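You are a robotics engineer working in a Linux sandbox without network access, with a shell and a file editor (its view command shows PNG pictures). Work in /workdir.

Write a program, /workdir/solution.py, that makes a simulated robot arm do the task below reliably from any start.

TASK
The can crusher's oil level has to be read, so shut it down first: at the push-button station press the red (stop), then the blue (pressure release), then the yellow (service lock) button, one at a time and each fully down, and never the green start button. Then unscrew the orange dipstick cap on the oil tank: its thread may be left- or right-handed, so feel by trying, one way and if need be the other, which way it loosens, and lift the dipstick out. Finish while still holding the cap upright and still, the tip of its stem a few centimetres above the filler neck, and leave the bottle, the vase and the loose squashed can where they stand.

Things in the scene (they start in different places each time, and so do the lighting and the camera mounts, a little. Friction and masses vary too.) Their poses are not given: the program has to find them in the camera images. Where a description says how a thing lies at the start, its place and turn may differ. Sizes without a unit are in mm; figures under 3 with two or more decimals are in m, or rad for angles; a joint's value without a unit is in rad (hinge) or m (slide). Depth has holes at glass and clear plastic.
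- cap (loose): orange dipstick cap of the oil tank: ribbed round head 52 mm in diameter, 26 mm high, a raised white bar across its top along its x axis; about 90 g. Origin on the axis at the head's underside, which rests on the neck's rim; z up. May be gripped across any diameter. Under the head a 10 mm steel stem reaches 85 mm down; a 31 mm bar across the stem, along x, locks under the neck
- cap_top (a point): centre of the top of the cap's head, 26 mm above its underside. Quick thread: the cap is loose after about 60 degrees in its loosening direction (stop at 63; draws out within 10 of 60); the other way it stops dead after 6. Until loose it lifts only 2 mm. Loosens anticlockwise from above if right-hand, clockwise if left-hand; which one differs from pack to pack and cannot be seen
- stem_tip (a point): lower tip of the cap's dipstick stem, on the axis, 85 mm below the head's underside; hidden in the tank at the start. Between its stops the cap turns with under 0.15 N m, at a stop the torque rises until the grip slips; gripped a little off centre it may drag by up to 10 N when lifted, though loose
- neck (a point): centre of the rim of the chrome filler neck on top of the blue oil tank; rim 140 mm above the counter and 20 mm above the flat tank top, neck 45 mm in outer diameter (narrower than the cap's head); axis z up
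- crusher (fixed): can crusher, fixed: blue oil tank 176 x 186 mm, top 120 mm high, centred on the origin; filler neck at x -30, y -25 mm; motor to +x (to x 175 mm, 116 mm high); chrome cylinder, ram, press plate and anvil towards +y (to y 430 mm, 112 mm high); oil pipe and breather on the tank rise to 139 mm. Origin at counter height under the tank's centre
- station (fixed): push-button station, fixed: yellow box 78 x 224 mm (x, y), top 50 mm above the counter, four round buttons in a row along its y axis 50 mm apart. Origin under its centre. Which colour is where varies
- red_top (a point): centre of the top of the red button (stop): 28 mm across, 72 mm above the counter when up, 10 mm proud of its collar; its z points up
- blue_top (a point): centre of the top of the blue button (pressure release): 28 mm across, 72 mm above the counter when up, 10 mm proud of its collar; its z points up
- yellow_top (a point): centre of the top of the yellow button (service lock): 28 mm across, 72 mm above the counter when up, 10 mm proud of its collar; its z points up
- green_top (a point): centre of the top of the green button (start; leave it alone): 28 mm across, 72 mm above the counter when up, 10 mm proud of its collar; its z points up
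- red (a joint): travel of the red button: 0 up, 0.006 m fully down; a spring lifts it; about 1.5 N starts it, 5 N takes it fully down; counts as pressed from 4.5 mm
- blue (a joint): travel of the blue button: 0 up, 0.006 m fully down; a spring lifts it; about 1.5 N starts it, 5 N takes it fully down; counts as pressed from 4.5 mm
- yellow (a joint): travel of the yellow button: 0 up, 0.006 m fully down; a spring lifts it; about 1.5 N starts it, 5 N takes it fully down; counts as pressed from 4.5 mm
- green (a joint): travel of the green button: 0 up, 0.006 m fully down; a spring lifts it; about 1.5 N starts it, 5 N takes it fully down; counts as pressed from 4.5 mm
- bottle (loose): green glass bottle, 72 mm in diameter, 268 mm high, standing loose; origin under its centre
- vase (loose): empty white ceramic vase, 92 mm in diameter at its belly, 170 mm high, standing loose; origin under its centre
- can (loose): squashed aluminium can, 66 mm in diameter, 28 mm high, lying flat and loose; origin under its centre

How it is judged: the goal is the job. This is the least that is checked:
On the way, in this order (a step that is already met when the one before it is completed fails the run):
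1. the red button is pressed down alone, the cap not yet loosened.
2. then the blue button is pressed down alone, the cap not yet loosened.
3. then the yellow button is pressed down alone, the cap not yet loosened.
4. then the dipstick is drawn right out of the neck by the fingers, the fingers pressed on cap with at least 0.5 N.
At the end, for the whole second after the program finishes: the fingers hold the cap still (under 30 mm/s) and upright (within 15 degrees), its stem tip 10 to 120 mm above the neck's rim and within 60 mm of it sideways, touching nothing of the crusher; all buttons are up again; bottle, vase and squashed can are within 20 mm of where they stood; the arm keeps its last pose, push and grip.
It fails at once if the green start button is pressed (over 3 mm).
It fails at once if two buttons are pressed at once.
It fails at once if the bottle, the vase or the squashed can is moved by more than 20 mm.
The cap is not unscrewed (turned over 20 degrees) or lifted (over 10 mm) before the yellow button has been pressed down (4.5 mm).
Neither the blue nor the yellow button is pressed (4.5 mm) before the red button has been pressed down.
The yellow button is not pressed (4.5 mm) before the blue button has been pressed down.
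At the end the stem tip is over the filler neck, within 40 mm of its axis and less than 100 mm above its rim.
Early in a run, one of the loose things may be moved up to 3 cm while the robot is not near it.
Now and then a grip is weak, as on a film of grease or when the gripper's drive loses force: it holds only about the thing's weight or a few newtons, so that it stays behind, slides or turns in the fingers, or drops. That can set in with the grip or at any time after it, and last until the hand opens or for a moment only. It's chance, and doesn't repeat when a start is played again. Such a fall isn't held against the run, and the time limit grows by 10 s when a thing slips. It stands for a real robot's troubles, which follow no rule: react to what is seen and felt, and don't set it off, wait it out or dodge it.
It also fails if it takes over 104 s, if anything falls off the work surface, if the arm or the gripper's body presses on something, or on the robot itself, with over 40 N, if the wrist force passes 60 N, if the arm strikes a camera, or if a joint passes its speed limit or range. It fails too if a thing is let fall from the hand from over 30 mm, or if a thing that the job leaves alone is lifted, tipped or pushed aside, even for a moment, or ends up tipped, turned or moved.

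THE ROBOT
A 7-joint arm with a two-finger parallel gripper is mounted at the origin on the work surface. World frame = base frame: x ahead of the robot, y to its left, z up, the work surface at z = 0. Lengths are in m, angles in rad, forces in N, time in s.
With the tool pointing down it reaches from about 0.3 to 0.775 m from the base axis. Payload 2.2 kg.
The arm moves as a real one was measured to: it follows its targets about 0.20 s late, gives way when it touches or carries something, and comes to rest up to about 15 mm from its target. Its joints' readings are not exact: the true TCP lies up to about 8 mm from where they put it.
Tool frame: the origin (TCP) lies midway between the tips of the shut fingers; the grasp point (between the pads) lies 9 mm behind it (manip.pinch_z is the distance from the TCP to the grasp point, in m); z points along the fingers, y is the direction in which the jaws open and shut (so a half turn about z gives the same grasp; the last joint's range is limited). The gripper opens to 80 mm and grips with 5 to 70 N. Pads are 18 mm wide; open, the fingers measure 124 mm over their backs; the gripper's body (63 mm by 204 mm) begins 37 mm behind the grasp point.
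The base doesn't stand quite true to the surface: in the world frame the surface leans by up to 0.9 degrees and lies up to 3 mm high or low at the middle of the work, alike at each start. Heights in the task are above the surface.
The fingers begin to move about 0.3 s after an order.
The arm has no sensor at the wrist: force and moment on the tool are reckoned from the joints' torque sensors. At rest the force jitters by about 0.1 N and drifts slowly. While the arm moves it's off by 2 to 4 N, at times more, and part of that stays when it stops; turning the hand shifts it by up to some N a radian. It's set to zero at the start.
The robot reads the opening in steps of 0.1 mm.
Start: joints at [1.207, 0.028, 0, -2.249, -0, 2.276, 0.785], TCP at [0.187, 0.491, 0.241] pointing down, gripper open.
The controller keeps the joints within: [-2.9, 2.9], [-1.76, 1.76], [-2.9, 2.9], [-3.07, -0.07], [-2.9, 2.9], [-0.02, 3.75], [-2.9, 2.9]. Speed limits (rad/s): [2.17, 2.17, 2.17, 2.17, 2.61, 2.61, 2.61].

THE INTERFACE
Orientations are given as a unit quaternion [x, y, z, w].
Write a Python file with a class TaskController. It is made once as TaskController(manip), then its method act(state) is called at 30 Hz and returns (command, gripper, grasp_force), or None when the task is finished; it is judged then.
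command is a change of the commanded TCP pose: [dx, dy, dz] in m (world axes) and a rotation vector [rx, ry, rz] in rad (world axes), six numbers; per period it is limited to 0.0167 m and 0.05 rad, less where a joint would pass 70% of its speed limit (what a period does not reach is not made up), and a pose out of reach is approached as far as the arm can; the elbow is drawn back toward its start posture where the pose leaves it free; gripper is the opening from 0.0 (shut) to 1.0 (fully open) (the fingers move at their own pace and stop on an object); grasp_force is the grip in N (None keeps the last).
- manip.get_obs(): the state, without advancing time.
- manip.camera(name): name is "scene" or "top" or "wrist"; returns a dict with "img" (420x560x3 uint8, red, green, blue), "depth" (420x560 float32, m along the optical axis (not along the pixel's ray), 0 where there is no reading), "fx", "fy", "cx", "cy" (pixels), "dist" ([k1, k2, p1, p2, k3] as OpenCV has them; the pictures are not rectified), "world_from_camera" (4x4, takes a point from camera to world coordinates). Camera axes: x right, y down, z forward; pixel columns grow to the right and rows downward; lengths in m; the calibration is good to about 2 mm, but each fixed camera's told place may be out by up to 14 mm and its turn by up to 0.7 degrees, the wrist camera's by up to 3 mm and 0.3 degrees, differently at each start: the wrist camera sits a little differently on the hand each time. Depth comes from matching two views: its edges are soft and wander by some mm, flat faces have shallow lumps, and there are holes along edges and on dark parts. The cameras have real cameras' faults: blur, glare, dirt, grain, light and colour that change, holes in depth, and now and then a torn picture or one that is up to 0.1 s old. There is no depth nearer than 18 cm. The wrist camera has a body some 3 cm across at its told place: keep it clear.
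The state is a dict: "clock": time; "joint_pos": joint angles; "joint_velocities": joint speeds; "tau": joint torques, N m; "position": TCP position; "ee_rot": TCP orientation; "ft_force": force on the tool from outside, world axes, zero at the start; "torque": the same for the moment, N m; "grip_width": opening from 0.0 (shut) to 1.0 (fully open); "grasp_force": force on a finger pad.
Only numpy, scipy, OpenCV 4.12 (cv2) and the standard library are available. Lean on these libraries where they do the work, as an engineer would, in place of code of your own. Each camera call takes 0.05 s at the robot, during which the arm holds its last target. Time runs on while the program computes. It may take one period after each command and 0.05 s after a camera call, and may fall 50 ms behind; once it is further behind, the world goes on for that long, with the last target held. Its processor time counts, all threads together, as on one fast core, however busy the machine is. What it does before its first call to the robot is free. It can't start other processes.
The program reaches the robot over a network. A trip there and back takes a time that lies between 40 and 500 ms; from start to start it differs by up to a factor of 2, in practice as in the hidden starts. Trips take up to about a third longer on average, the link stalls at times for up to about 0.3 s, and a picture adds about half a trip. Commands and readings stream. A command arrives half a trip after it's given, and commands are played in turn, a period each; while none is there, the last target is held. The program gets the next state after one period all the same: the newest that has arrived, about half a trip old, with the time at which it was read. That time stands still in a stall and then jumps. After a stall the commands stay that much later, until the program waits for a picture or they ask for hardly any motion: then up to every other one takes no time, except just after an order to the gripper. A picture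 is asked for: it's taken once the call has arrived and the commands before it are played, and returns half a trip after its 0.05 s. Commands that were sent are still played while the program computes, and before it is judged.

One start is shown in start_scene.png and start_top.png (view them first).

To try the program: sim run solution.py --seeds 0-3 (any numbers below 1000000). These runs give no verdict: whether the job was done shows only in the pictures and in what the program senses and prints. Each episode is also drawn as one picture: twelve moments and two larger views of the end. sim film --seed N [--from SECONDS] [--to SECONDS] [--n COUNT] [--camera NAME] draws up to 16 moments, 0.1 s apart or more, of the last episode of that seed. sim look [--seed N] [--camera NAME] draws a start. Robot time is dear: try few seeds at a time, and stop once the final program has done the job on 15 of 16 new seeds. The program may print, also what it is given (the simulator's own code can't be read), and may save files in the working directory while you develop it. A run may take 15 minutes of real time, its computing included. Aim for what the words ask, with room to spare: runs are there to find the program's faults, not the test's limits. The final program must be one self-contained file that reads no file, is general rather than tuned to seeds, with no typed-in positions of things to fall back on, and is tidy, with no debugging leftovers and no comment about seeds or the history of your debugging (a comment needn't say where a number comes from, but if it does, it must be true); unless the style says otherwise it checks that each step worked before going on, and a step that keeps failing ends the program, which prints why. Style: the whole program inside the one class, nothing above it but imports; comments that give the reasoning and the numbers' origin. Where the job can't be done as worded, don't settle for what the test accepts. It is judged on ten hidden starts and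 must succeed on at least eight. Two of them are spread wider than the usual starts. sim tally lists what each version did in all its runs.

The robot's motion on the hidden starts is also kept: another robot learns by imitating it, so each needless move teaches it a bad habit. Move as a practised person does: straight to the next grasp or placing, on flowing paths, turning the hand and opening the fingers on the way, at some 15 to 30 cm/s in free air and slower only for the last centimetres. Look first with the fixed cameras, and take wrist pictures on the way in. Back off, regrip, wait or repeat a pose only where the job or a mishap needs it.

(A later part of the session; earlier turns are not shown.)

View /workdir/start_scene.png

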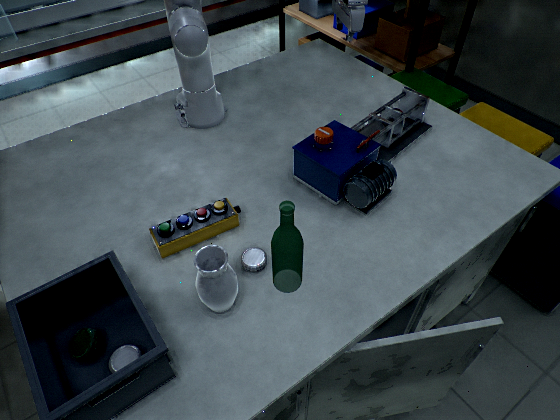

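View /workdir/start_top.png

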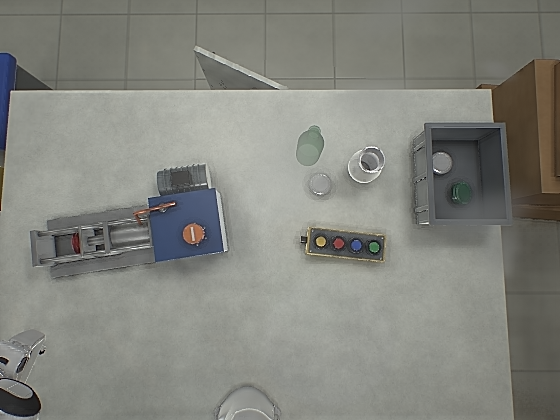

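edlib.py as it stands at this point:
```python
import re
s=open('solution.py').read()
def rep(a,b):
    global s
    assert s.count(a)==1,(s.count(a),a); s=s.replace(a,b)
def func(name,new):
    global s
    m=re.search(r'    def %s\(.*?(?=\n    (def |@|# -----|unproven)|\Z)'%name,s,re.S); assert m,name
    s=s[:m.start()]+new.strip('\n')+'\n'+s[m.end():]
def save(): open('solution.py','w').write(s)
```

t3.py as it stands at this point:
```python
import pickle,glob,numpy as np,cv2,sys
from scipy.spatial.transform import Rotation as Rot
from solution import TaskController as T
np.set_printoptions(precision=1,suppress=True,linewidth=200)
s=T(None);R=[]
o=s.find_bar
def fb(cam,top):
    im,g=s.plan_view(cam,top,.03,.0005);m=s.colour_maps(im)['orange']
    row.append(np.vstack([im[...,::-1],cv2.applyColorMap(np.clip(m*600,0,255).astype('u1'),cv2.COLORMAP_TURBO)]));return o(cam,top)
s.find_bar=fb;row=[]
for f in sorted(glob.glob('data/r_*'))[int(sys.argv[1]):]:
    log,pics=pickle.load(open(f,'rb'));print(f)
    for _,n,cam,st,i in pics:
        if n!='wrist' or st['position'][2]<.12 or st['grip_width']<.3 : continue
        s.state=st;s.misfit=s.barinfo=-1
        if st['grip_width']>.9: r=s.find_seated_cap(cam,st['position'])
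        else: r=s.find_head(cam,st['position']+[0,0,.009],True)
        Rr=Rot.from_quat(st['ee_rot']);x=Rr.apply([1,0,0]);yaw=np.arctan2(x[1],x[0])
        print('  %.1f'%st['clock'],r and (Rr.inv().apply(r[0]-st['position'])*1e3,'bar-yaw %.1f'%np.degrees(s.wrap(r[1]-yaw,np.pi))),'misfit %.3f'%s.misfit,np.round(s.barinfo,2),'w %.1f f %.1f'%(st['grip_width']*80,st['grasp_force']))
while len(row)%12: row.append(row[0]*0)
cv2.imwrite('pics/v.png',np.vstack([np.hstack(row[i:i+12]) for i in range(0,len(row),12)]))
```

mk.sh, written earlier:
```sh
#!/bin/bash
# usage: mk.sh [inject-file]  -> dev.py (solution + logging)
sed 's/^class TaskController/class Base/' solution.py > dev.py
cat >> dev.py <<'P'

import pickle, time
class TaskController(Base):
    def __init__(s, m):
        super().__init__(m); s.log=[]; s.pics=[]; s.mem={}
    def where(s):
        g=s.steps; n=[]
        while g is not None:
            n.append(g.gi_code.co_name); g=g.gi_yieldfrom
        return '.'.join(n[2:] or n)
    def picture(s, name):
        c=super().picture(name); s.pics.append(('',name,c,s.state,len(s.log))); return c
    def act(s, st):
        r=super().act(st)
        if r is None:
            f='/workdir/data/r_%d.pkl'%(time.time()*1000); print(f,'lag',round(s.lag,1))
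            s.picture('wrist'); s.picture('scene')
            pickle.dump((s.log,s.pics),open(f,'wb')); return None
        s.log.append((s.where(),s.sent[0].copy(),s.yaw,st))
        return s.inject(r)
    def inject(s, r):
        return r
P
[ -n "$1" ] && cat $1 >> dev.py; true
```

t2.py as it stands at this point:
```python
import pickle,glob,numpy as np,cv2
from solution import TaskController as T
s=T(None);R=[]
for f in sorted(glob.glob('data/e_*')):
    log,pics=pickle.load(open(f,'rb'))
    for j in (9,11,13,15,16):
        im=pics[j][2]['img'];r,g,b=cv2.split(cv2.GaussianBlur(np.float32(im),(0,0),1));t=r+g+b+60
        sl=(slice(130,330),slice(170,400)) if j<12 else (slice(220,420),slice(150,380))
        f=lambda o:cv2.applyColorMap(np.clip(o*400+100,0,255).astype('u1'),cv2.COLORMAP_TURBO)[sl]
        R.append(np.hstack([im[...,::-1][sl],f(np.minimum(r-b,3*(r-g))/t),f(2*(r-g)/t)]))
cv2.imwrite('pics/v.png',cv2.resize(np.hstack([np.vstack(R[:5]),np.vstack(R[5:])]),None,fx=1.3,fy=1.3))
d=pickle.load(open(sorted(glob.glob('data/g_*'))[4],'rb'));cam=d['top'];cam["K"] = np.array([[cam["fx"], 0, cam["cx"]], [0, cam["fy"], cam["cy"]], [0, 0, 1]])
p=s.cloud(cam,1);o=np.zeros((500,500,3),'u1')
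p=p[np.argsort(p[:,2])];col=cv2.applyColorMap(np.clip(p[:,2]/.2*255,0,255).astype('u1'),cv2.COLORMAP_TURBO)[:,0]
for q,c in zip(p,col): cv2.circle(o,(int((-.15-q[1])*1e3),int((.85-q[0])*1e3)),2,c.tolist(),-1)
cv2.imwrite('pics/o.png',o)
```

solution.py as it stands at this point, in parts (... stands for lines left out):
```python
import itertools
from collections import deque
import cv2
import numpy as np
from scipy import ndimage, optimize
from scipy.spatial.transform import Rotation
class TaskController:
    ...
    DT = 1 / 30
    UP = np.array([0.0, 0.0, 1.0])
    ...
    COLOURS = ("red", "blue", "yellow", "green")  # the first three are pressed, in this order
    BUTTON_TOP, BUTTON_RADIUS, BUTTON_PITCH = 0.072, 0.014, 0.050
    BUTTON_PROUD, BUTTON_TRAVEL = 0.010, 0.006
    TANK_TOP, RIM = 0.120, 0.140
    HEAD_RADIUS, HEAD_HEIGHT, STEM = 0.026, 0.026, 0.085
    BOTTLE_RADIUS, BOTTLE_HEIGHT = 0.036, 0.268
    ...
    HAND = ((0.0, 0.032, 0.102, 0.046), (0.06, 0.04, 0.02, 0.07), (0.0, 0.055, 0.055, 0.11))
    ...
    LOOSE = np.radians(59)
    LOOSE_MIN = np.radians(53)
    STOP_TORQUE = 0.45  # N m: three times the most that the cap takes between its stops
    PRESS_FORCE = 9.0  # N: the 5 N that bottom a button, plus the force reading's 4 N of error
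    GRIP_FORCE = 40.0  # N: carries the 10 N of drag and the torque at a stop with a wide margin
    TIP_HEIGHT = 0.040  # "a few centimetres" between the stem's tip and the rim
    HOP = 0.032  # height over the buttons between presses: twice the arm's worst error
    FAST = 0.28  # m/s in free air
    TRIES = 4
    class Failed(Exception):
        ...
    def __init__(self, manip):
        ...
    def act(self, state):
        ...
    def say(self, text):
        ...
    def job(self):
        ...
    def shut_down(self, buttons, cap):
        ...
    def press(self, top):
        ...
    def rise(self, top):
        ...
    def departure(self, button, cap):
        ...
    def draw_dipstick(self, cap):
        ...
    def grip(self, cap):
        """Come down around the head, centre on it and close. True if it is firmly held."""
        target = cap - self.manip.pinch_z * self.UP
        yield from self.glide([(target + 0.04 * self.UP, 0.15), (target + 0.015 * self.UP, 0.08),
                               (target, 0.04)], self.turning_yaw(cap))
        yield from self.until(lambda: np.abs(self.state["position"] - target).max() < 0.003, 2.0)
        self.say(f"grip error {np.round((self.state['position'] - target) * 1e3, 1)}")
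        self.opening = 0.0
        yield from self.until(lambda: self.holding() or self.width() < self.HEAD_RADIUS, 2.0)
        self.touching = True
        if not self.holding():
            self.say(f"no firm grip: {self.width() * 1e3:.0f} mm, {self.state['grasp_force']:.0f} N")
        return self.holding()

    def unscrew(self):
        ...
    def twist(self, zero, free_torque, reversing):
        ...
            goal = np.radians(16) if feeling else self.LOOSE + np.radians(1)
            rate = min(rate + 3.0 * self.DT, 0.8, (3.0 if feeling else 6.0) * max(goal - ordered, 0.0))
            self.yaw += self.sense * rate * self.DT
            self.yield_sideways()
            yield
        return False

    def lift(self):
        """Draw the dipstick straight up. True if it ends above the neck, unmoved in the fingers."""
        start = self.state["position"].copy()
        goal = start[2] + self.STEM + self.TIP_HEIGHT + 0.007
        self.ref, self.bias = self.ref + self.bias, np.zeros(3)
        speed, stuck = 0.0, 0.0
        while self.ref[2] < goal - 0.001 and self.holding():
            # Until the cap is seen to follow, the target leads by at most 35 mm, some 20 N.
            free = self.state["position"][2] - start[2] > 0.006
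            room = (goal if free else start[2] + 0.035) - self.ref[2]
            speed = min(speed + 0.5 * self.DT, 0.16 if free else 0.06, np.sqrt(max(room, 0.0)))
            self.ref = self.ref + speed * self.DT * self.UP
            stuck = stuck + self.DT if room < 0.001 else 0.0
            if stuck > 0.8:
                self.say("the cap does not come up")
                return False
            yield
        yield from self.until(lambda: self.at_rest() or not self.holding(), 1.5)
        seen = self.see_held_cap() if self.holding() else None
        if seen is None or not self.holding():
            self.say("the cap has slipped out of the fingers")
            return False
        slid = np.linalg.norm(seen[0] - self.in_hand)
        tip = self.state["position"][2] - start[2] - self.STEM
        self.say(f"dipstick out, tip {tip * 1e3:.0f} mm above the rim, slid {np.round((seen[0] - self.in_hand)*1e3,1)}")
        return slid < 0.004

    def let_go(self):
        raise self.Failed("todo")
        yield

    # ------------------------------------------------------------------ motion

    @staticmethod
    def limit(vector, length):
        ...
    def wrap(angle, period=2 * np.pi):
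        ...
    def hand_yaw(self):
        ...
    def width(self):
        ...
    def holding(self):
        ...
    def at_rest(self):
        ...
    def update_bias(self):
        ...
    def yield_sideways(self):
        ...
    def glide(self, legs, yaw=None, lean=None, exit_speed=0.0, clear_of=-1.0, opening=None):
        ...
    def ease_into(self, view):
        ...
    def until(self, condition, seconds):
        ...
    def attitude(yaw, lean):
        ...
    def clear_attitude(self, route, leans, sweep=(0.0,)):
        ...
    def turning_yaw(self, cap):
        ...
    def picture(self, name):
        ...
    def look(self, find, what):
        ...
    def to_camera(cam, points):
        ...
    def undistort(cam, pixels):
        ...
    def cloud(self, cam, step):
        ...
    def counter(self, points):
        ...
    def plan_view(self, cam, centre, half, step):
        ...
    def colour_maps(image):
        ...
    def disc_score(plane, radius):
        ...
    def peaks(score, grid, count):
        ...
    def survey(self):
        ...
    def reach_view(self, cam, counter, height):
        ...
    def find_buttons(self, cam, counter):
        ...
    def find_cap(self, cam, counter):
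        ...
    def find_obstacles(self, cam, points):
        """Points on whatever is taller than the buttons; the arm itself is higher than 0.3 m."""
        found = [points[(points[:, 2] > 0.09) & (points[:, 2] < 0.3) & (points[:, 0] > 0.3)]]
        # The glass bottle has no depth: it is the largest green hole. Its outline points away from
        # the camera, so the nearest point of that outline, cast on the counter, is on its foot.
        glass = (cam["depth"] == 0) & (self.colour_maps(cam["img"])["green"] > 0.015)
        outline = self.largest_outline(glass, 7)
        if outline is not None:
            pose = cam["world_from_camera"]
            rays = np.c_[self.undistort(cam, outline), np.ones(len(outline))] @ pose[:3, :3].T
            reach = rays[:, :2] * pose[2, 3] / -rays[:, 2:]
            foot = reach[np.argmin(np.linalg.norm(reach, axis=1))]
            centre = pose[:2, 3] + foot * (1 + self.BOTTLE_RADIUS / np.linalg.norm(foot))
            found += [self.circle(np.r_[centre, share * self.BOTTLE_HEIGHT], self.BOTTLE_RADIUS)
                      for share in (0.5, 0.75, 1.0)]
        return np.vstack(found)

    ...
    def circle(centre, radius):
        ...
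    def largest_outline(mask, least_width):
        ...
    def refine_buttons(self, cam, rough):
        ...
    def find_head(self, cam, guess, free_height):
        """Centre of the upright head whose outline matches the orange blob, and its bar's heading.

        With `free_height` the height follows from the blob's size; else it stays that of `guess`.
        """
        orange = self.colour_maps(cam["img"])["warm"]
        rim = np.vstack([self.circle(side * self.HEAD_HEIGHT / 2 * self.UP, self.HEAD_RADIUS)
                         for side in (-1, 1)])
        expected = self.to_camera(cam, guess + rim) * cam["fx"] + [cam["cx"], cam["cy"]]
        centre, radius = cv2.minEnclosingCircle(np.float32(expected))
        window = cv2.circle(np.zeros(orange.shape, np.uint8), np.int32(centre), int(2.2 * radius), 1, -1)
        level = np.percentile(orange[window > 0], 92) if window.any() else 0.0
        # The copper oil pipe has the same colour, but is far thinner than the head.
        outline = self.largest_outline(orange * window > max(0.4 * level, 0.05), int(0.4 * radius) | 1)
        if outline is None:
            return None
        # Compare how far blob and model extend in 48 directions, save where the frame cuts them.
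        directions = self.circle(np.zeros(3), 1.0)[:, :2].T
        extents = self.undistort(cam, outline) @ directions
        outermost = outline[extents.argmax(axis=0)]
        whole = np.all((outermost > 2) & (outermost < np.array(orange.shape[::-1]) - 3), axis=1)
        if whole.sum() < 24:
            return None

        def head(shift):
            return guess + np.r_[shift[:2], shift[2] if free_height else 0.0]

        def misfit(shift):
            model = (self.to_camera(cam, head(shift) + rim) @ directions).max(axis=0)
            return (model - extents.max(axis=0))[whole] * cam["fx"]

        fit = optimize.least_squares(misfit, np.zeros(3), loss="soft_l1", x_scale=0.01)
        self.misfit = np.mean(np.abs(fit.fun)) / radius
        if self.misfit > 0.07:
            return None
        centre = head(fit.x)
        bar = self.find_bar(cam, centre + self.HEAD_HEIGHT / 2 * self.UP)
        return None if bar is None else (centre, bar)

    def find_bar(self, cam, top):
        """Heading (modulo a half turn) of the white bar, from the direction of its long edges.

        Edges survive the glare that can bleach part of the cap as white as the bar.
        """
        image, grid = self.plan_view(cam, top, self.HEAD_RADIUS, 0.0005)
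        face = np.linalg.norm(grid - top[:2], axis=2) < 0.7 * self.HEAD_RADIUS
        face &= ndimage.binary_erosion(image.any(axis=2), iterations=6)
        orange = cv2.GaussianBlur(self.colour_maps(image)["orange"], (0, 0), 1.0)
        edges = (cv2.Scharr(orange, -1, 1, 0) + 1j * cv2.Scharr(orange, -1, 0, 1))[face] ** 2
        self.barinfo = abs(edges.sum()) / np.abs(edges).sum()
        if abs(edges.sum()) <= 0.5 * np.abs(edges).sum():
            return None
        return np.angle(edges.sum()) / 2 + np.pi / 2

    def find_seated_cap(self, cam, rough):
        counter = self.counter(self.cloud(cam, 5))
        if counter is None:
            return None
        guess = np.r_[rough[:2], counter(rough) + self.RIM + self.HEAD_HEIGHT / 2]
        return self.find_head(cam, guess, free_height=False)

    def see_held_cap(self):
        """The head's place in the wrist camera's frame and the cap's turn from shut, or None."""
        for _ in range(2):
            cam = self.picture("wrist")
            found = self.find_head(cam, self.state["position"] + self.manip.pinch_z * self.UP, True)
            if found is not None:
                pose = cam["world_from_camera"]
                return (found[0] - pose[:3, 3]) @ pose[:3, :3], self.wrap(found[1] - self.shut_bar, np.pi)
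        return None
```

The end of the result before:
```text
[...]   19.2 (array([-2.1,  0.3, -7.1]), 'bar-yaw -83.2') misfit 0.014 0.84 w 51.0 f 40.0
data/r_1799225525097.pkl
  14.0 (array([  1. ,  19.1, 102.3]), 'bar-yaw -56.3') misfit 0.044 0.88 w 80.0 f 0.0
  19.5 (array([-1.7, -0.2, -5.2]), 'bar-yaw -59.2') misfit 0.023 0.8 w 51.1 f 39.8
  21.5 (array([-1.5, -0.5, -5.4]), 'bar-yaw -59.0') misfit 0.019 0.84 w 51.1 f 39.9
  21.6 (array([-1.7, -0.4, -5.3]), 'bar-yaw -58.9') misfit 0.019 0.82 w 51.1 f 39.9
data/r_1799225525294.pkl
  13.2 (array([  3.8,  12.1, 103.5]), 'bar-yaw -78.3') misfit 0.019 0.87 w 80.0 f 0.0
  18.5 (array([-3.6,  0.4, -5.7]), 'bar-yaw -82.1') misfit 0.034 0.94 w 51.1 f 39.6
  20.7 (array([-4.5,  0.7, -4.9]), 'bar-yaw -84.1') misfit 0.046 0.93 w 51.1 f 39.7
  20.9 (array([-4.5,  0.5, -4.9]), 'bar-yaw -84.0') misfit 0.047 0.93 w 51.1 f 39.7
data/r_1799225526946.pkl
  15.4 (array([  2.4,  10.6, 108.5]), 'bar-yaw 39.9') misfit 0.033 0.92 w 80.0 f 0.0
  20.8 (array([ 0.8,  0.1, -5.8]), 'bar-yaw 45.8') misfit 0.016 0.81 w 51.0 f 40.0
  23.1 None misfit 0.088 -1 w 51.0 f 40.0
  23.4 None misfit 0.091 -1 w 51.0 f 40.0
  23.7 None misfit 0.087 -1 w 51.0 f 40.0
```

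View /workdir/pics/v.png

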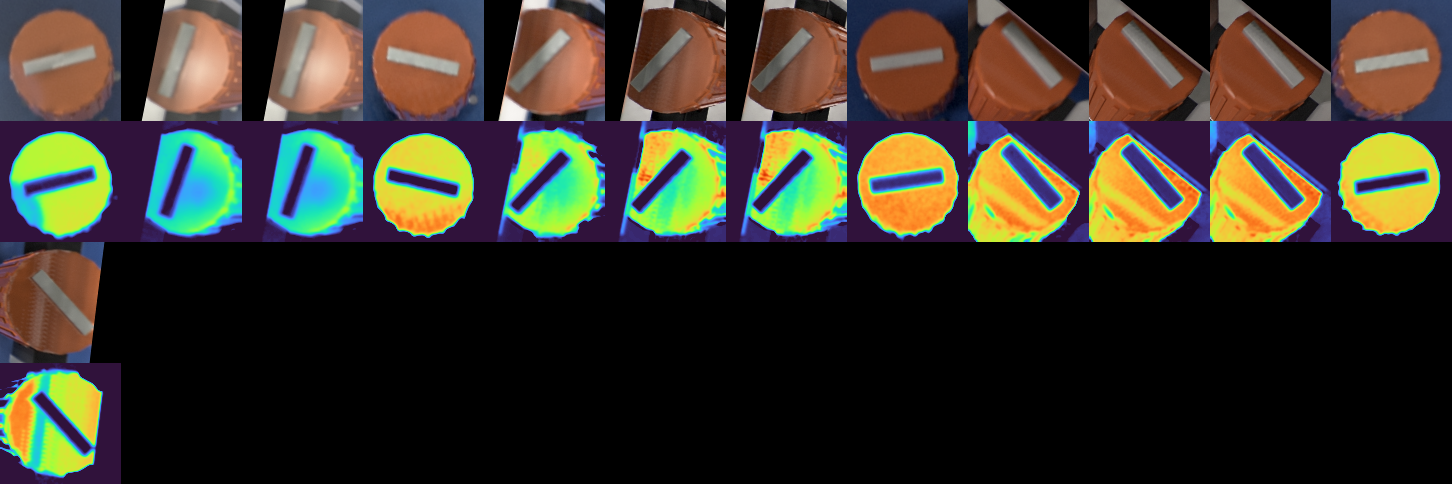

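```bash
cd /workdir; cat > ed3.py <<'E'
from edlib import *
func('find_bar','''
    def find_bar(self, cam, top):
        """Heading (modulo a half turn) of the white bar: the one along which two edges line up.

        Edges survive the glare that can bleach part of the cap as white as the bar.
        """
        image, grid = self.plan_view(cam, top, self.HEAD_RADIUS, 0.0005)
        face = np.linalg.norm(grid - top[:2], axis=2) < 0.7 * self.HEAD_RADIUS
        face &= ndimage.binary_erosion(image.any(axis=2), iterations=5)
        orange = self.colour_maps(image)["orange"]
        slope = np.dstack(np.gradient(orange)[::-1])[face]
        cells = np.argwhere(face)[:, ::-1]
        headings = np.radians(np.arange(180))
        contrast = []
        for across in np.c_[-np.sin(headings), np.cos(headings)]:
            place = cells @ across + 2 * len(face)
            # Each cell is shared between two bins, or the grid's own directions would stand out.
            bins, part, step = place.astype(int), place % 1, slope @ across
            profile = (np.bincount(bins, step * (1 - part), 4 * len(face))
                       + np.bincount(bins + 1, step * part, 4 * len(face)))
            contrast.append(np.ptp(profile))
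        self.barinfo = max(contrast) / max(np.median(contrast), 1e-9), max(contrast)
        if max(contrast) <= 2 * np.median(contrast):
            return None
        return headings[np.argmax(contrast)]
''')
rep('self.find_bar(cam, centre + self.HEAD_HEIGHT / 2 * self.UP)','self.find_bar(cam, centre + (self.HEAD_HEIGHT / 2 + 0.002) * self.UP)')
save()
E
python3 ed3.py; cat >> t3.py <<'E'
R=[]
for f in sorted(glob.glob('data/r_*'))[int(sys.argv[1]):]:
    for _,n,cam,st,i in pickle.load(open(f,'rb'))[1][2:-2]:
        if n!='wrist':continue
        lo=T.largest_outline;im=cam['img'][...,::-1].copy()
        def g(m,w):
            r=lo(m,w)
            if r is not None: cv2.polylines(im,[r],True,(0,255,0),1)
            return r
        s.largest_outline=g
        if st['grip_width']>.9: s.find_seated_cap(cam,st['position'])
        else: s.find_head(cam,st['position']+[0,0,.009],True)
        R.append(im[130:,130:430])
while len(R)%6: R.append(R[0]*0)
cv2.imwrite('pics/o.png',np.vstack([np.hstack(R[i:i+6]) for i in range(0,len(R),6)]))
E
python3 t3.py 0; python3 t1.py | tail -28 | cut -c1-200
```

View /workdir/pics/o.png

```text
data/r_1799225521690.pkl
  13.2 (array([ -6.1,   2.1, 116.8]), 'bar-yaw -84.1') misfit 0.020 [7.4 5.5] w 80.0 f 0.0
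  18.8 (array([-2.1,  0.3, -7.1]), 'bar-yaw -82.3') misfit 0.013 [5.5 3. ] w 51.4 f 6.8
  19.2 (array([-2.1,  0.3, -7.1]), 'bar-yaw -82.0') misfit 0.014 [5.5 3. ] w 51.0 f 40.0
data/r_1799225525097.pkl
  14.0 (array([  1. ,  19.1, 102.3]), 'bar-yaw -56.8') misfit 0.044 [7.4 7. ] w 80.0 f 0.0
  19.5 (array([-1.7, -0.2, -5.2]), 'bar-yaw -57.2') misfit 0.023 [9.  5.9] w 51.1 f 39.8
  21.5 (array([-1.5, -0.5, -5.4]), 'bar-yaw -57.4') misfit 0.019 [10.8  8. ] w 51.1 f 39.9
  21.6 (array([-1.7, -0.4, -5.3]), 'bar-yaw -57.4') misfit 0.019 [10.2  8. ] w 51.1 f 39.9
data/r_1799225525294.pkl
  13.2 (array([  3.8,  12.1, 103.5]), 'bar-yaw -78.8') misfit 0.019 [7.  7.6] w 80.0 f 0.0
  18.5 (array([-3.6,  0.4, -5.7]), 'bar-yaw -80.5') misfit 0.034 [15.1  9.2] w 51.1 f 39.6
  20.7 (array([-4.5,  0.7, -4.9]), 'bar-yaw -80.2') misfit 0.046 [14.8 11.2] w 51.1 f 39.7
  20.9 (array([-4.5,  0.5, -4.9]), 'bar-yaw -80.2') misfit 0.047 [15.  11.2] w 51.1 f 39.7
data/r_1799225526946.pkl
  15.4 (array([  2.4,  10.6, 108.5]), 'bar-yaw 40.8') misfit 0.033 [9.  7.7] w 80.0 f 0.0
  20.8 (array([ 0.8,  0.1, -5.8]), 'bar-yaw 40.1') misfit 0.016 [7.  7.2] w 51.0 f 40.0
  23.1 None misfit 0.088 -1 w 51.0 f 40.0
  23.4 None misfit 0.091 -1 w 51.0 f 40.0
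  23.7 None misfit 0.087 -1 w 51.0 f 40.0
  0.0 s  fits [0.247 0.136 0.14  0.127] shift [ 11. -24.]
[ 0.3936 -0.3498  0.0766  0.4189 -0.4977  0.0815  0.4105 -0.4484  0.0799  0.402  -0.3991  0.0782] 0.22619789200000007
  0.0 s  fits [0.256 0.135 0.139 0.128] shift [ 11. -23.]
[ 0.393  -0.3489  0.0766  0.4195 -0.4966  0.0815  0.4107 -0.4474  0.0799  0.4018 -0.3981  0.0782] 0.22739645000000053
seated (array([0.4621, 0.0401, 0.1533]), np.float64(0.3141592653589793)) 0.034097234677947404 (np.float64(4.755047065262141), np.float64(4.7488048376136955)) 0.12977130800000047
tocap (array([0.4625, 0.0427, 0.1604]), np.float64(18.0), array([ 0.0192, -0.0148, -0.1079])) 0.023 (np.float64(3.913569768051311), np.float64(4.751268341102003)) 0.098
seated (array([0.4626, 0.0406, 0.1541]), np.float64(0.29670597283903605)) 0.01805213859584518 (np.float64(7.51299409176925), np.float64(8.107079779838907)) 0.12425295100000078
tocap (array([0.4627, 0.0418, 0.1571]), np.float64(17.0), array([ 0.0193, -0.0184, -0.1135])) 0.015 (np.float64(6.827947079204904), np.float64(8.104664269659143)) 0.098
settle (array([0.4607, 0.0411, 0.1524]), np.float64(18.0), array([-0.0022,  0.0041, -0.0375])) 0.011 (np.float64(9.124587392727184), np.float64(9.424592184887636)) 0.11
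settle (array([0.4593, 0.0407, 0.1506]), np.float64(17.0), array([-0.0025,  0.0037,  0.0058])) 0.011 (np.float64(11.442094042309787), np.float64(9.754166990268235)) 0.128
grip (array([0.4609, 0.041 , 0.1522]), np.float64(18.0), array([-0.0009,  0.0041,  0.0074])) 0.017 (np.float64(9.617334190703884), np.float64(9.939624442776552)) 0.117
stop (array([0.4603, 0.0414, 0.1524]), np.float64(30.0), array([-0.0018,  0.0038,  0.0075])) 0.013 (np.float64(8.99222685455725), np.float64(9.931286256214031)) 0.12
stop (array([0.4619, 0.0439, 0.1515]), np.float64(131.0), array([0.0012, 0.0021, 0.0058])) 0.015 (np.float64(9.439138782835384), np.float64(7.302224937612612)) 0.122
end (array([0.4634, 0.0418, 0.2651]), np.float64(133.0), array([0.0006, 0.0024, 0.005 ])) 0.017 (np.float64(12.878899015986615), np.float64(9.495346668350258)) 0.123
  0.0 s  fits [0.179 0.086 0.132 0.112] shift [ -1. -10.]
[ 0.4472 -0.4264  0.079   0.4345 -0.4748  0.0805  0.4598 -0.3781  0.0774  0.4725 -0.3297  0.0759] 0.23389461500000053
  0.0 s  fits [ 0.177 -0.007  0.137  0.112] shift [ -1. -10.]
[ 0.4472 -0.4264  0.079   0.4345 -0.4748  0.0805  0.4598 -0.3781  0.0775  0.4725 -0.3297  0.076 ] 0.2284014550000002
seated (array([ 0.495 , -0.0221,  0.1537]), np.float64(2.8448866807507573)) 0.017962878048935812 (np.float64(6.034203621890225), np.float64(4.764643751843574)) 0.10557489799999686
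tocap (array([ 0.4944, -0.0234,  0.1503]), np.float64(163.0), array([-0.005 , -0.0062, -0.1169])) 0.011 (np.float64(7.166411929618923), np.float64(4.708605912982568)) 0.082
seated (array([ 0.4955, -0.0219,  0.1539]), np.float64(2.827433388230814)) 0.025412847024492553 (np.float64(8.139794080275337), np.float64(6.707659680440977)) 0.1144594930000018
tocap (array([ 0.4945, -0.024 ,  0.1486]), np.float64(163.0), array([-0.0049, -0.0073, -0.1189])) 0.01 (np.float64(11.151849384375897), np.float64(6.697319583313167)) 0.092
settle (array([ 0.4936, -0.0222,  0.1505]), np.float64(162.0), array([ 0.001 ,  0.0049, -0.0379])) 0.01 (np.float64(10.690720861519843), np.float64(6.79504645074047)) 0.093
settle (array([ 0.493 , -0.0218,  0.1512]), np.float64(163.0), array([-0.0018,  0.0053,  0.0081])) 0.011 (np.float64(11.15676139440746), np.float64(5.867089388806208)) 0.123
grip (array([ 0.4947, -0.0227,  0.1528]), np.float64(163.0), array([0.0029, 0.0043, 0.0087])) 0.014 (np.float64(9.797249099192674), np.float64(6.373048517054687)) 0.104
stop (array([ 0.4941, -0.0228,  0.1526]), np.float64(172.0), array([0.0019, 0.0053, 0.0085])) 0.015 (np.float64(10.460404944223056), np.float64(6.7876933191564675)) 0.11
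stop (array([ 0.4943, -0.0204,  0.1543]), np.float64(90.0), array([ 0.0064, -0.0013,  0.0095])) 0.015 (np.float64(12.076814225192525), np.float64(5.489832736551762)) 0.102
end (array([ 0.497 , -0.027 ,  0.2739]), np.float64(94.0), array([ 0.0055, -0.001 ,  0.0081])) 0.016 (np.float64(12.267579130798122), np.float64(6.686978868074072)) 0.112
```

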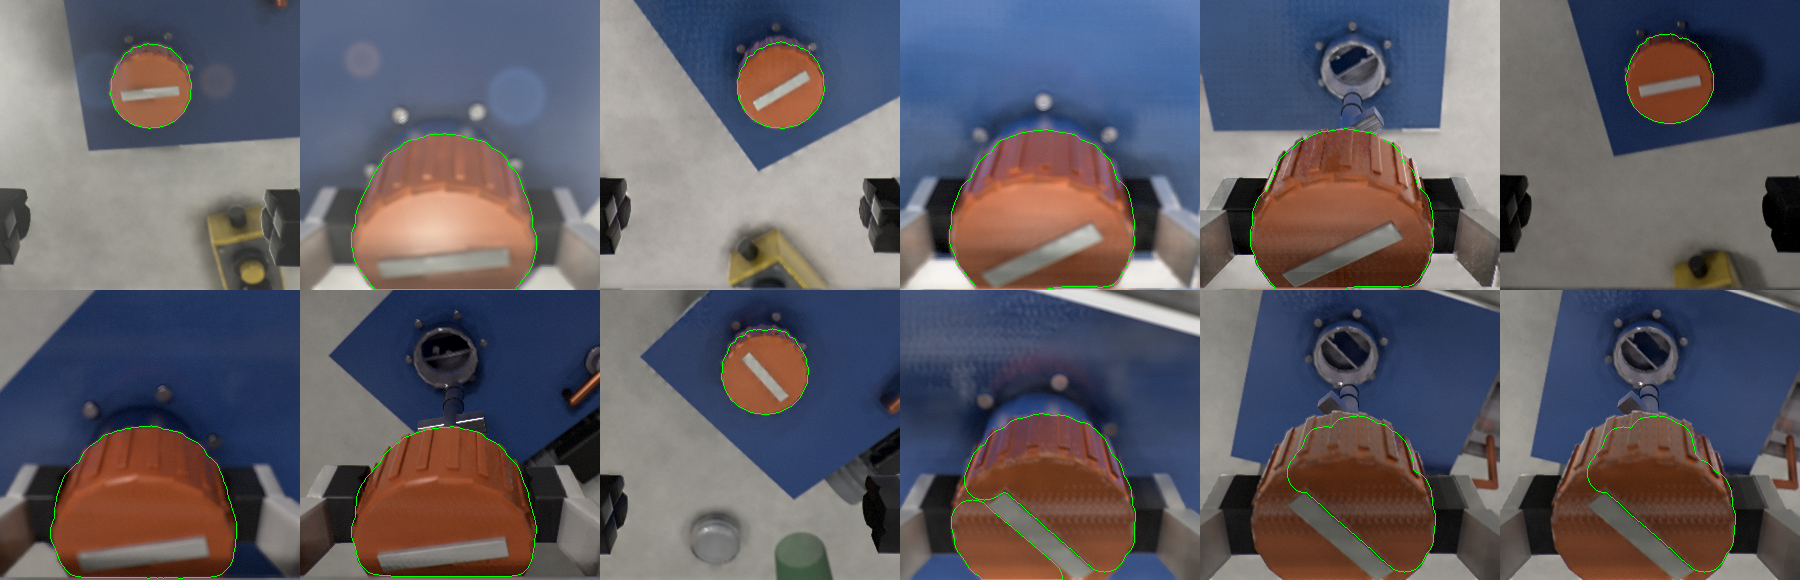

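```bash
cd /workdir; cat > ed4.py <<'E'
from edlib import *
func('largest_outline','''
    def largest_outline(mask, width):
        """Outline pixels of the largest blob, less gaps and parts narrower than `width` pixels."""
        mask, square = np.uint8(mask), np.ones((width, width), np.uint8)
        disc = cv2.getStructuringElement(cv2.MORPH_ELLIPSE, (width // 2 | 1,) * 2)
        mask = cv2.morphologyEx(cv2.medianBlur(mask, 5), cv2.MORPH_CLOSE, square)
        mask = cv2.morphologyEx(mask, cv2.MORPH_OPEN, disc)
        contours = cv2.findContours(mask, cv2.RETR_EXTERNAL, cv2.CHAIN_APPROX_NONE)[0]
        return max(contours, key=cv2.contourArea)[:, 0] if contours else None
''')
rep('self.largest_outline(glass, 7)','self.largest_outline(glass, 9)')
rep('max(0.4 * level, 0.05), int(0.4 * radius) | 1)','max(0.33 * level, 0.05), int(0.4 * radius) | 1)')
rep('np.mean(np.abs(fit.fun)) / radius','np.median(np.abs(fit.fun)) / radius')
rep('''        target = cap - self.manip.pinch_z * self.UP
''','''        # Pinched 2 mm below its middle, the head has the further to slide before it is lost.
        target = cap - (self.manip.pinch_z + 0.002) * self.UP
''')
func('lift','''
    def lift(self):
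        """Draw the dipstick straight up. True if it ends above the neck, firm in the fingers."""
        self.lifted_from = start = self.state["position"].copy()
        goal = start[2] + self.STEM + self.TIP_HEIGHT
        self.ref = np.r_[start[:2], self.sent[0][2]]
        self.bias = self.sent[0] - self.ref
        speed, stuck = 0.0, 0.0
        while self.ref[2] < goal - 0.001 and self.holding():
            # Until the cap is seen to follow, the target leads by at most 35 mm, some 20 N.
            self.touching = self.state["position"][2] - start[2] < 0.006
            room = (start[2] + 0.035 if self.touching else goal) - self.ref[2]
            speed = min(speed + 0.5 * self.DT, 0.06 if self.touching else 0.16, np.sqrt(max(room, 0.0)))
            self.ref = self.ref + speed * self.DT * self.UP
            stuck = stuck + self.DT if room < 0.001 else 0.0
            if stuck > 0.8:
                self.say("the cap does not come up")
                return False
            yield
        yield from self.until(lambda: self.at_rest() or not self.holding(), 1.5)
        seen = self.see_held_cap() if self.holding() else None
        if seen is None or not self.holding():
            self.say("the cap has slipped out of the fingers")
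            return False
        slid = np.linalg.norm(seen[0] - self.in_hand)
        tip = self.state["position"][2] - start[2] - self.STEM
        self.say(f"dipstick out, tip {tip * 1e3:.0f} mm above the rim, slid {np.round((seen[0] - self.in_hand)*1e3,1)} off {np.round((self.state['position']-start)*1e3,1)}")
        return slid < 0.004
''')
save()
E
python3 ed4.py; python3 t3.py 0
cat > inj_drop.py <<'E'
    def lift(s):
        ok = yield from super().lift()
        s.picture('wrist')
        start=s.lifted_from; top=s.ref.copy(); f0=s.state['ft_force'][2]
        while s.ref[2]>start[2]+.005 and s.state['ft_force'][2]-f0<7:
            s.ref=s.ref-.05/30*s.UP; yield
        yield from s.until(lambda:False,.5)
        s.say('put back %s %s'%((s.state['position']-start)*1e3,s.state['ft_force']-f0)); s.picture('wrist')
        yield from s.glide([(top,.1)]); yield from s.until(lambda:False,.6)
        s.say('off %s'%((s.state['position']-start)*1e3)); s.picture('wrist')
        s.opening=.67
        yield from s.until(lambda:False,.9); s.picture('wrist'); s.opening=1.
        yield from s.until(lambda:False,1.2)
        return True
E
./mk.sh inj_drop.py; sim run dev.py --seeds 6-9
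```

```text
data/r_1799225521690.pkl
  13.2 (array([ -6.1,   2. , 116.8]), 'bar-yaw -84.1') misfit 0.014 [7.3 5.5] w 80.0 f 0.0
  18.8 (array([-0.6,  0.3, -9.6]), 'bar-yaw -82.3') misfit 0.008 [4.7 3. ] w 51.4 f 6.8
  19.2 (array([ -0.1,   0.3, -10.4]), 'bar-yaw -83.0') misfit 0.005 [4.5 3. ] w 51.0 f 40.0
data/r_1799225525097.pkl
  14.0 (array([  1.6,  18.9, 102.3]), 'bar-yaw -56.8') misfit 0.020 [7.3 7. ] w 80.0 f 0.0
  19.5 (array([ 0.9, -0.1, -9.7]), 'bar-yaw -57.2') misfit 0.008 [7.6 5.8] w 51.1 f 39.8
  21.5 (array([ 1. , -0.2, -9.5]), 'bar-yaw -57.4') misfit 0.006 [8.2 7.2] w 51.1 f 39.9
  21.6 (array([ 0.9, -0.2, -9.5]), 'bar-yaw -57.4') misfit 0.006 [7.9 7.3] w 51.1 f 39.9
data/r_1799225525294.pkl
  13.2 (array([  3.8,  12.1, 103.5]), 'bar-yaw -78.8') misfit 0.010 [7.  7.6] w 80.0 f 0.0
  18.5 (array([ 15.2,  -3.7, -37.3]), 'bar-yaw -82.5') misfit 0.040 [2.5 2.3] w 51.1 f 39.6
  20.7 (array([  3.7,  -0.6, -18.6]), 'bar-yaw 89.8') misfit 0.031 [6.8 9.3] w 51.1 f 39.7
  20.9 (array([  5.7,  -1.3, -21.7]), 'bar-yaw -81.2') misfit 0.045 [6.2 8.6] w 51.1 f 39.7
data/r_1799225526946.pkl
  15.4 (array([  2.7,  10.6, 108.5]), 'bar-yaw 39.8') misfit 0.020 [9.1 7.7] w 80.0 f 0.0
  20.8 (array([ 2.1,  0.2, -7.8]), 'bar-yaw 40.1') misfit 0.008 [6.8 7. ] w 51.0 f 40.0
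  23.1 (array([ 1.5,  0.2, -7.7]), 'bar-yaw 40.4') misfit 0.007 [7.3 7.6] w 51.0 f 40.0
  23.4 (array([ 1.5,  0.1, -7.7]), 'bar-yaw 40.3') misfit 0.008 [7.2 7.6] w 51.0 f 40.0
  23.7 (array([ 1.5,  0.2, -7.7]), 'bar-yaw 40.3') misfit 0.008 [7.4 7.7] w 51.0 f 40.0
seed 6: stopped at 26.07 s: the force at the wrist passed 60 N (26.07 s, 0.21 s of it while the program computed)
  peaks (forces smoothed over 0.04 s; joint_speed as a share of its limit): {'wrist_N': 60.01, 'joint_speed': 0.68}
  printed:
      0.2 s  yaw 79 lean 24 gap 0.031
      4.6 s  fits [0.231 0.108 0.151 0.121] shift [ 5. -2.]
      7.5 s  press error [ 0.2 12.4 -2.3] push 12.3
      7.5 s  red pressed
     10.4 s  press error [-1.9 11.4 -0.8] push 13.7
     10.4 s  blue pressed
     13.2 s  press error [-2.3 10.4  0. ] push 17.8
     13.2 s  yellow pressed
     13.2 s  yaw 79 lean 0 gap 0.060
     16.0 s  yaw 79 lean 0 gap 0.060
     19.5 s  grip error [ 2.5  7.6 -3.2]
     21.3 s  dead stop anticlockwise
     24.4 s  cap turned -59 degrees, slip -0.2 [ 2.3 49.1 84. ]
seed 7: ran (32.32 s, 0.24 s of it while the program computed)
  peaks (forces smoothed over 0.04 s; joint_speed as a share of its limit): {'wrist_N': 19.56, 'joint_speed': 0.31}
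  printed:
      0.2 s  yaw 69 lean 0 gap 0.060
      3.9 s  fits [0.182 0.166 0.131 0.106] shift [ 3. -1.]
      6.3 s  press error [ 1.1  0.4 -0.5] push 13.1
      6.3 s  red pressed
      8.6 s  press error [-1.  -0.1  1.4] push 13.2
      8.6 s  blue pressed
     11.1 s  press error [-0.3  1.2  0.6] push 12.0
     11.1 s  yellow pressed
     11.1 s  yaw 69 lean 0 gap 0.060
     14.3 s  yaw 69 lean 0 gap 0.060
     16.0 s  grip error [0.2 0.6 2.4]
     17.6 s  dead stop anticlockwise
     20.0 s  cap turned -61 degrees, slip 2.5 [ -3.5  46.3 105.5]
     22.3 s  dipstick out, tip 34 mm above the rim, slid [-0.1  0.1 -0.3] off [ -0.3  -1.2 119.4]
     25.4 s  put back [-0.13185793  0.16049557  3.03638419] [ 2.49261344 -0.83624641  4.18920253]
     27.8 s  off [ -0.76910825   0.14568431 117.22806676]
    /workdir/data/r_1799226118982.pkl lag 12.6
seed 8: ran (31.39 s, 0.27 s of it while the program computed)
  peaks (forces smoothed over 0.04 s; joint_speed as a share of its limit): {'wrist_N': 18.29, 'joint_speed': 0.32}
  printed:
      0.2 s  yaw 69 lean 0 gap 0.060
      4.2 s  fits [0.216 0.151 0.151 0.113] shift [3. 0.]
      6.7 s  press error [ 1.1  1.3 -0.3] push 15.0
      6.7 s  red pressed
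      9.1 s  press error [-0.8  0.1  1.6] push 12.7
      9.1 s  blue pressed
     11.2 s  press error [-0.4  1.1  2.5] push 11.5
     11.2 s  yellow pressed
     11.2 s  yaw 69 lean 0 gap 0.060
     13.8 s  yaw 69 lean 0 gap 0.060
     15.6 s  grip error [0.9 0.6 3. ]
     19.4 s  cap turned 58 degrees, slip 0.5 [ -4.   45.5 101.5]
     21.5 s  dipstick out, tip 34 mm above the rim, slid [-2.  -1.9 -9.9] off [-4.000e-01 -1.000e-01  1.194e+02]
     24.7 s  put back [0.70034306 0.19769394 5.66181608] [9.83213759 2.59016452 2.21760896]
     27.0 s  off [-9.13773747e-01  6.71545375e-02  1.17353984e+02]
    /workdir/data/r_1799226128047.pkl lag 11.2
seed 9: ran (30.34 s, 0.27 s of it while the program computed)
  peaks (forces smoothed over 0.04 s; joint_speed as a share of its limit): {'wrist_N': 17.99, 'joint_speed': 0.32}
  printed:
      0.1 s  yaw 69 lean 0 gap 0.060
      3.9 s  fits [0.112 0.089 0.092 0.092] shift [ -6. -13.]
      6.0 s  press error [ 1.3  0.3 -0.9] push 13.1
      6.0 s  red pressed
      8.2 s  press error [-1.1 -0.2 -0.2] push 11.0
      8.2 s  blue pressed
     10.8 s  press error [ 0.   0.4 -1.3] push 11.3
     10.8 s  yellow pressed
     10.8 s  yaw 69 lean 0 gap 0.060
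     13.6 s  yaw 69 lean 0 gap 0.060
     15.2 s  grip error [0.5 0.5 2.8]
     18.7 s  cap turned 57 degrees, slip 1.3 [ -1.5  45.8 103.6]
     20.7 s  dipstick out, tip 35 mm above the rim, slid [-0.1  0.1  0.5] off [-2.000e-01 -1.000e-01  1.195e+02]
     23.8 s  put back [-0.16017296  0.03469664  3.23972417] [1.04135061 5.08856287 0.40480275]
     26.1 s  off [ -0.45088403  -0.22270183 118.07821312]
    /workdir/data/r_1799226124285.pkl lag 10.5
seed 6 drawn, picture: /workdir/pics/film_18_6.png
seed 7 drawn, picture: /workdir/pics/film_18_7.png
seed 8 drawn, picture: /workdir/pics/film_18_8.png
seed 9 drawn, picture: /workdir/pics/film_18_9.png
4 run
```

View /workdir/pics/film_18_6.png

```bash
cd /workdir; cat > v2.py <<'E'
import pickle,sys,cv2,numpy as np
rows=[]
for f in sys.argv[2:]:
    pics=pickle.load(open(f,'rb'))[1][-int(sys.argv[1]):]
    ims=[]
    for _,n,c,st,i in pics:
        im=c['img'][...,::-1].copy()
        im=im[60:,100:460] if n=='wrist' else cv2.resize(im[20:200,230:410],(360,360))
        im=np.ascontiguousarray(im);cv2.putText(im,'%.1f'%st['clock'],(5,20),0,.7,(0,255,255),2); ims.append(im)
    rows.append(np.hstack(ims))
cv2.imwrite('pics/v.png',cv2.resize(np.vstack(rows),None,fx=.75,fy=.75,interpolation=cv2.INTER_AREA))
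E
python3 v2.py 7 data/r_1799226118982.pkl data/r_1799226128047.pkl data/r_1799226124285.pkl; sim film --seed 6 --from 1 --to 16 --n 16
```

View /workdir/pics/v.png

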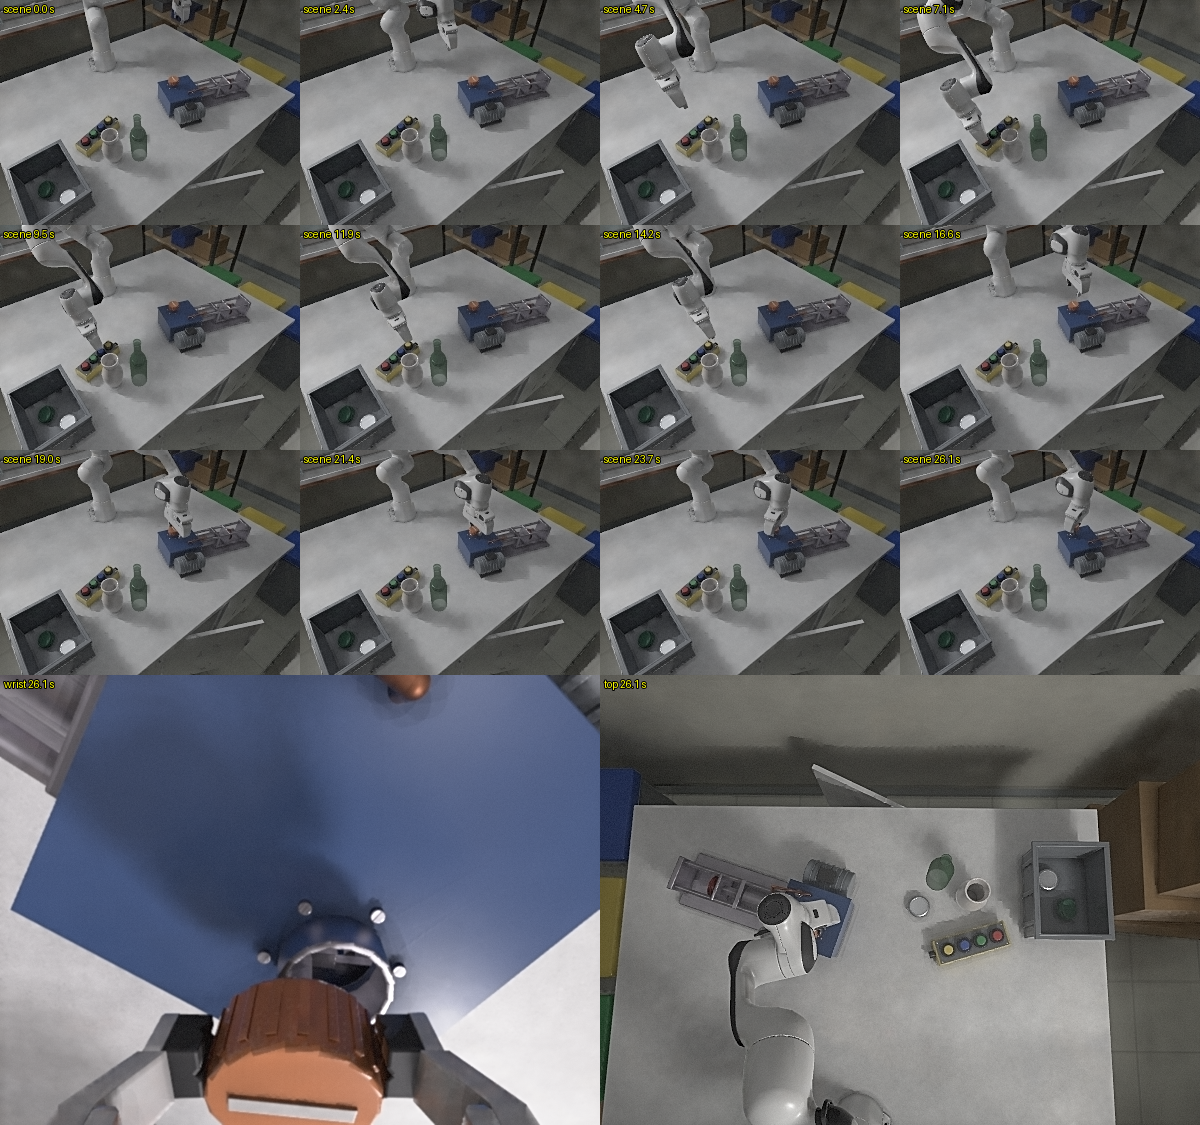

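```text
picture: /workdir/pics/part_0_6.png
```

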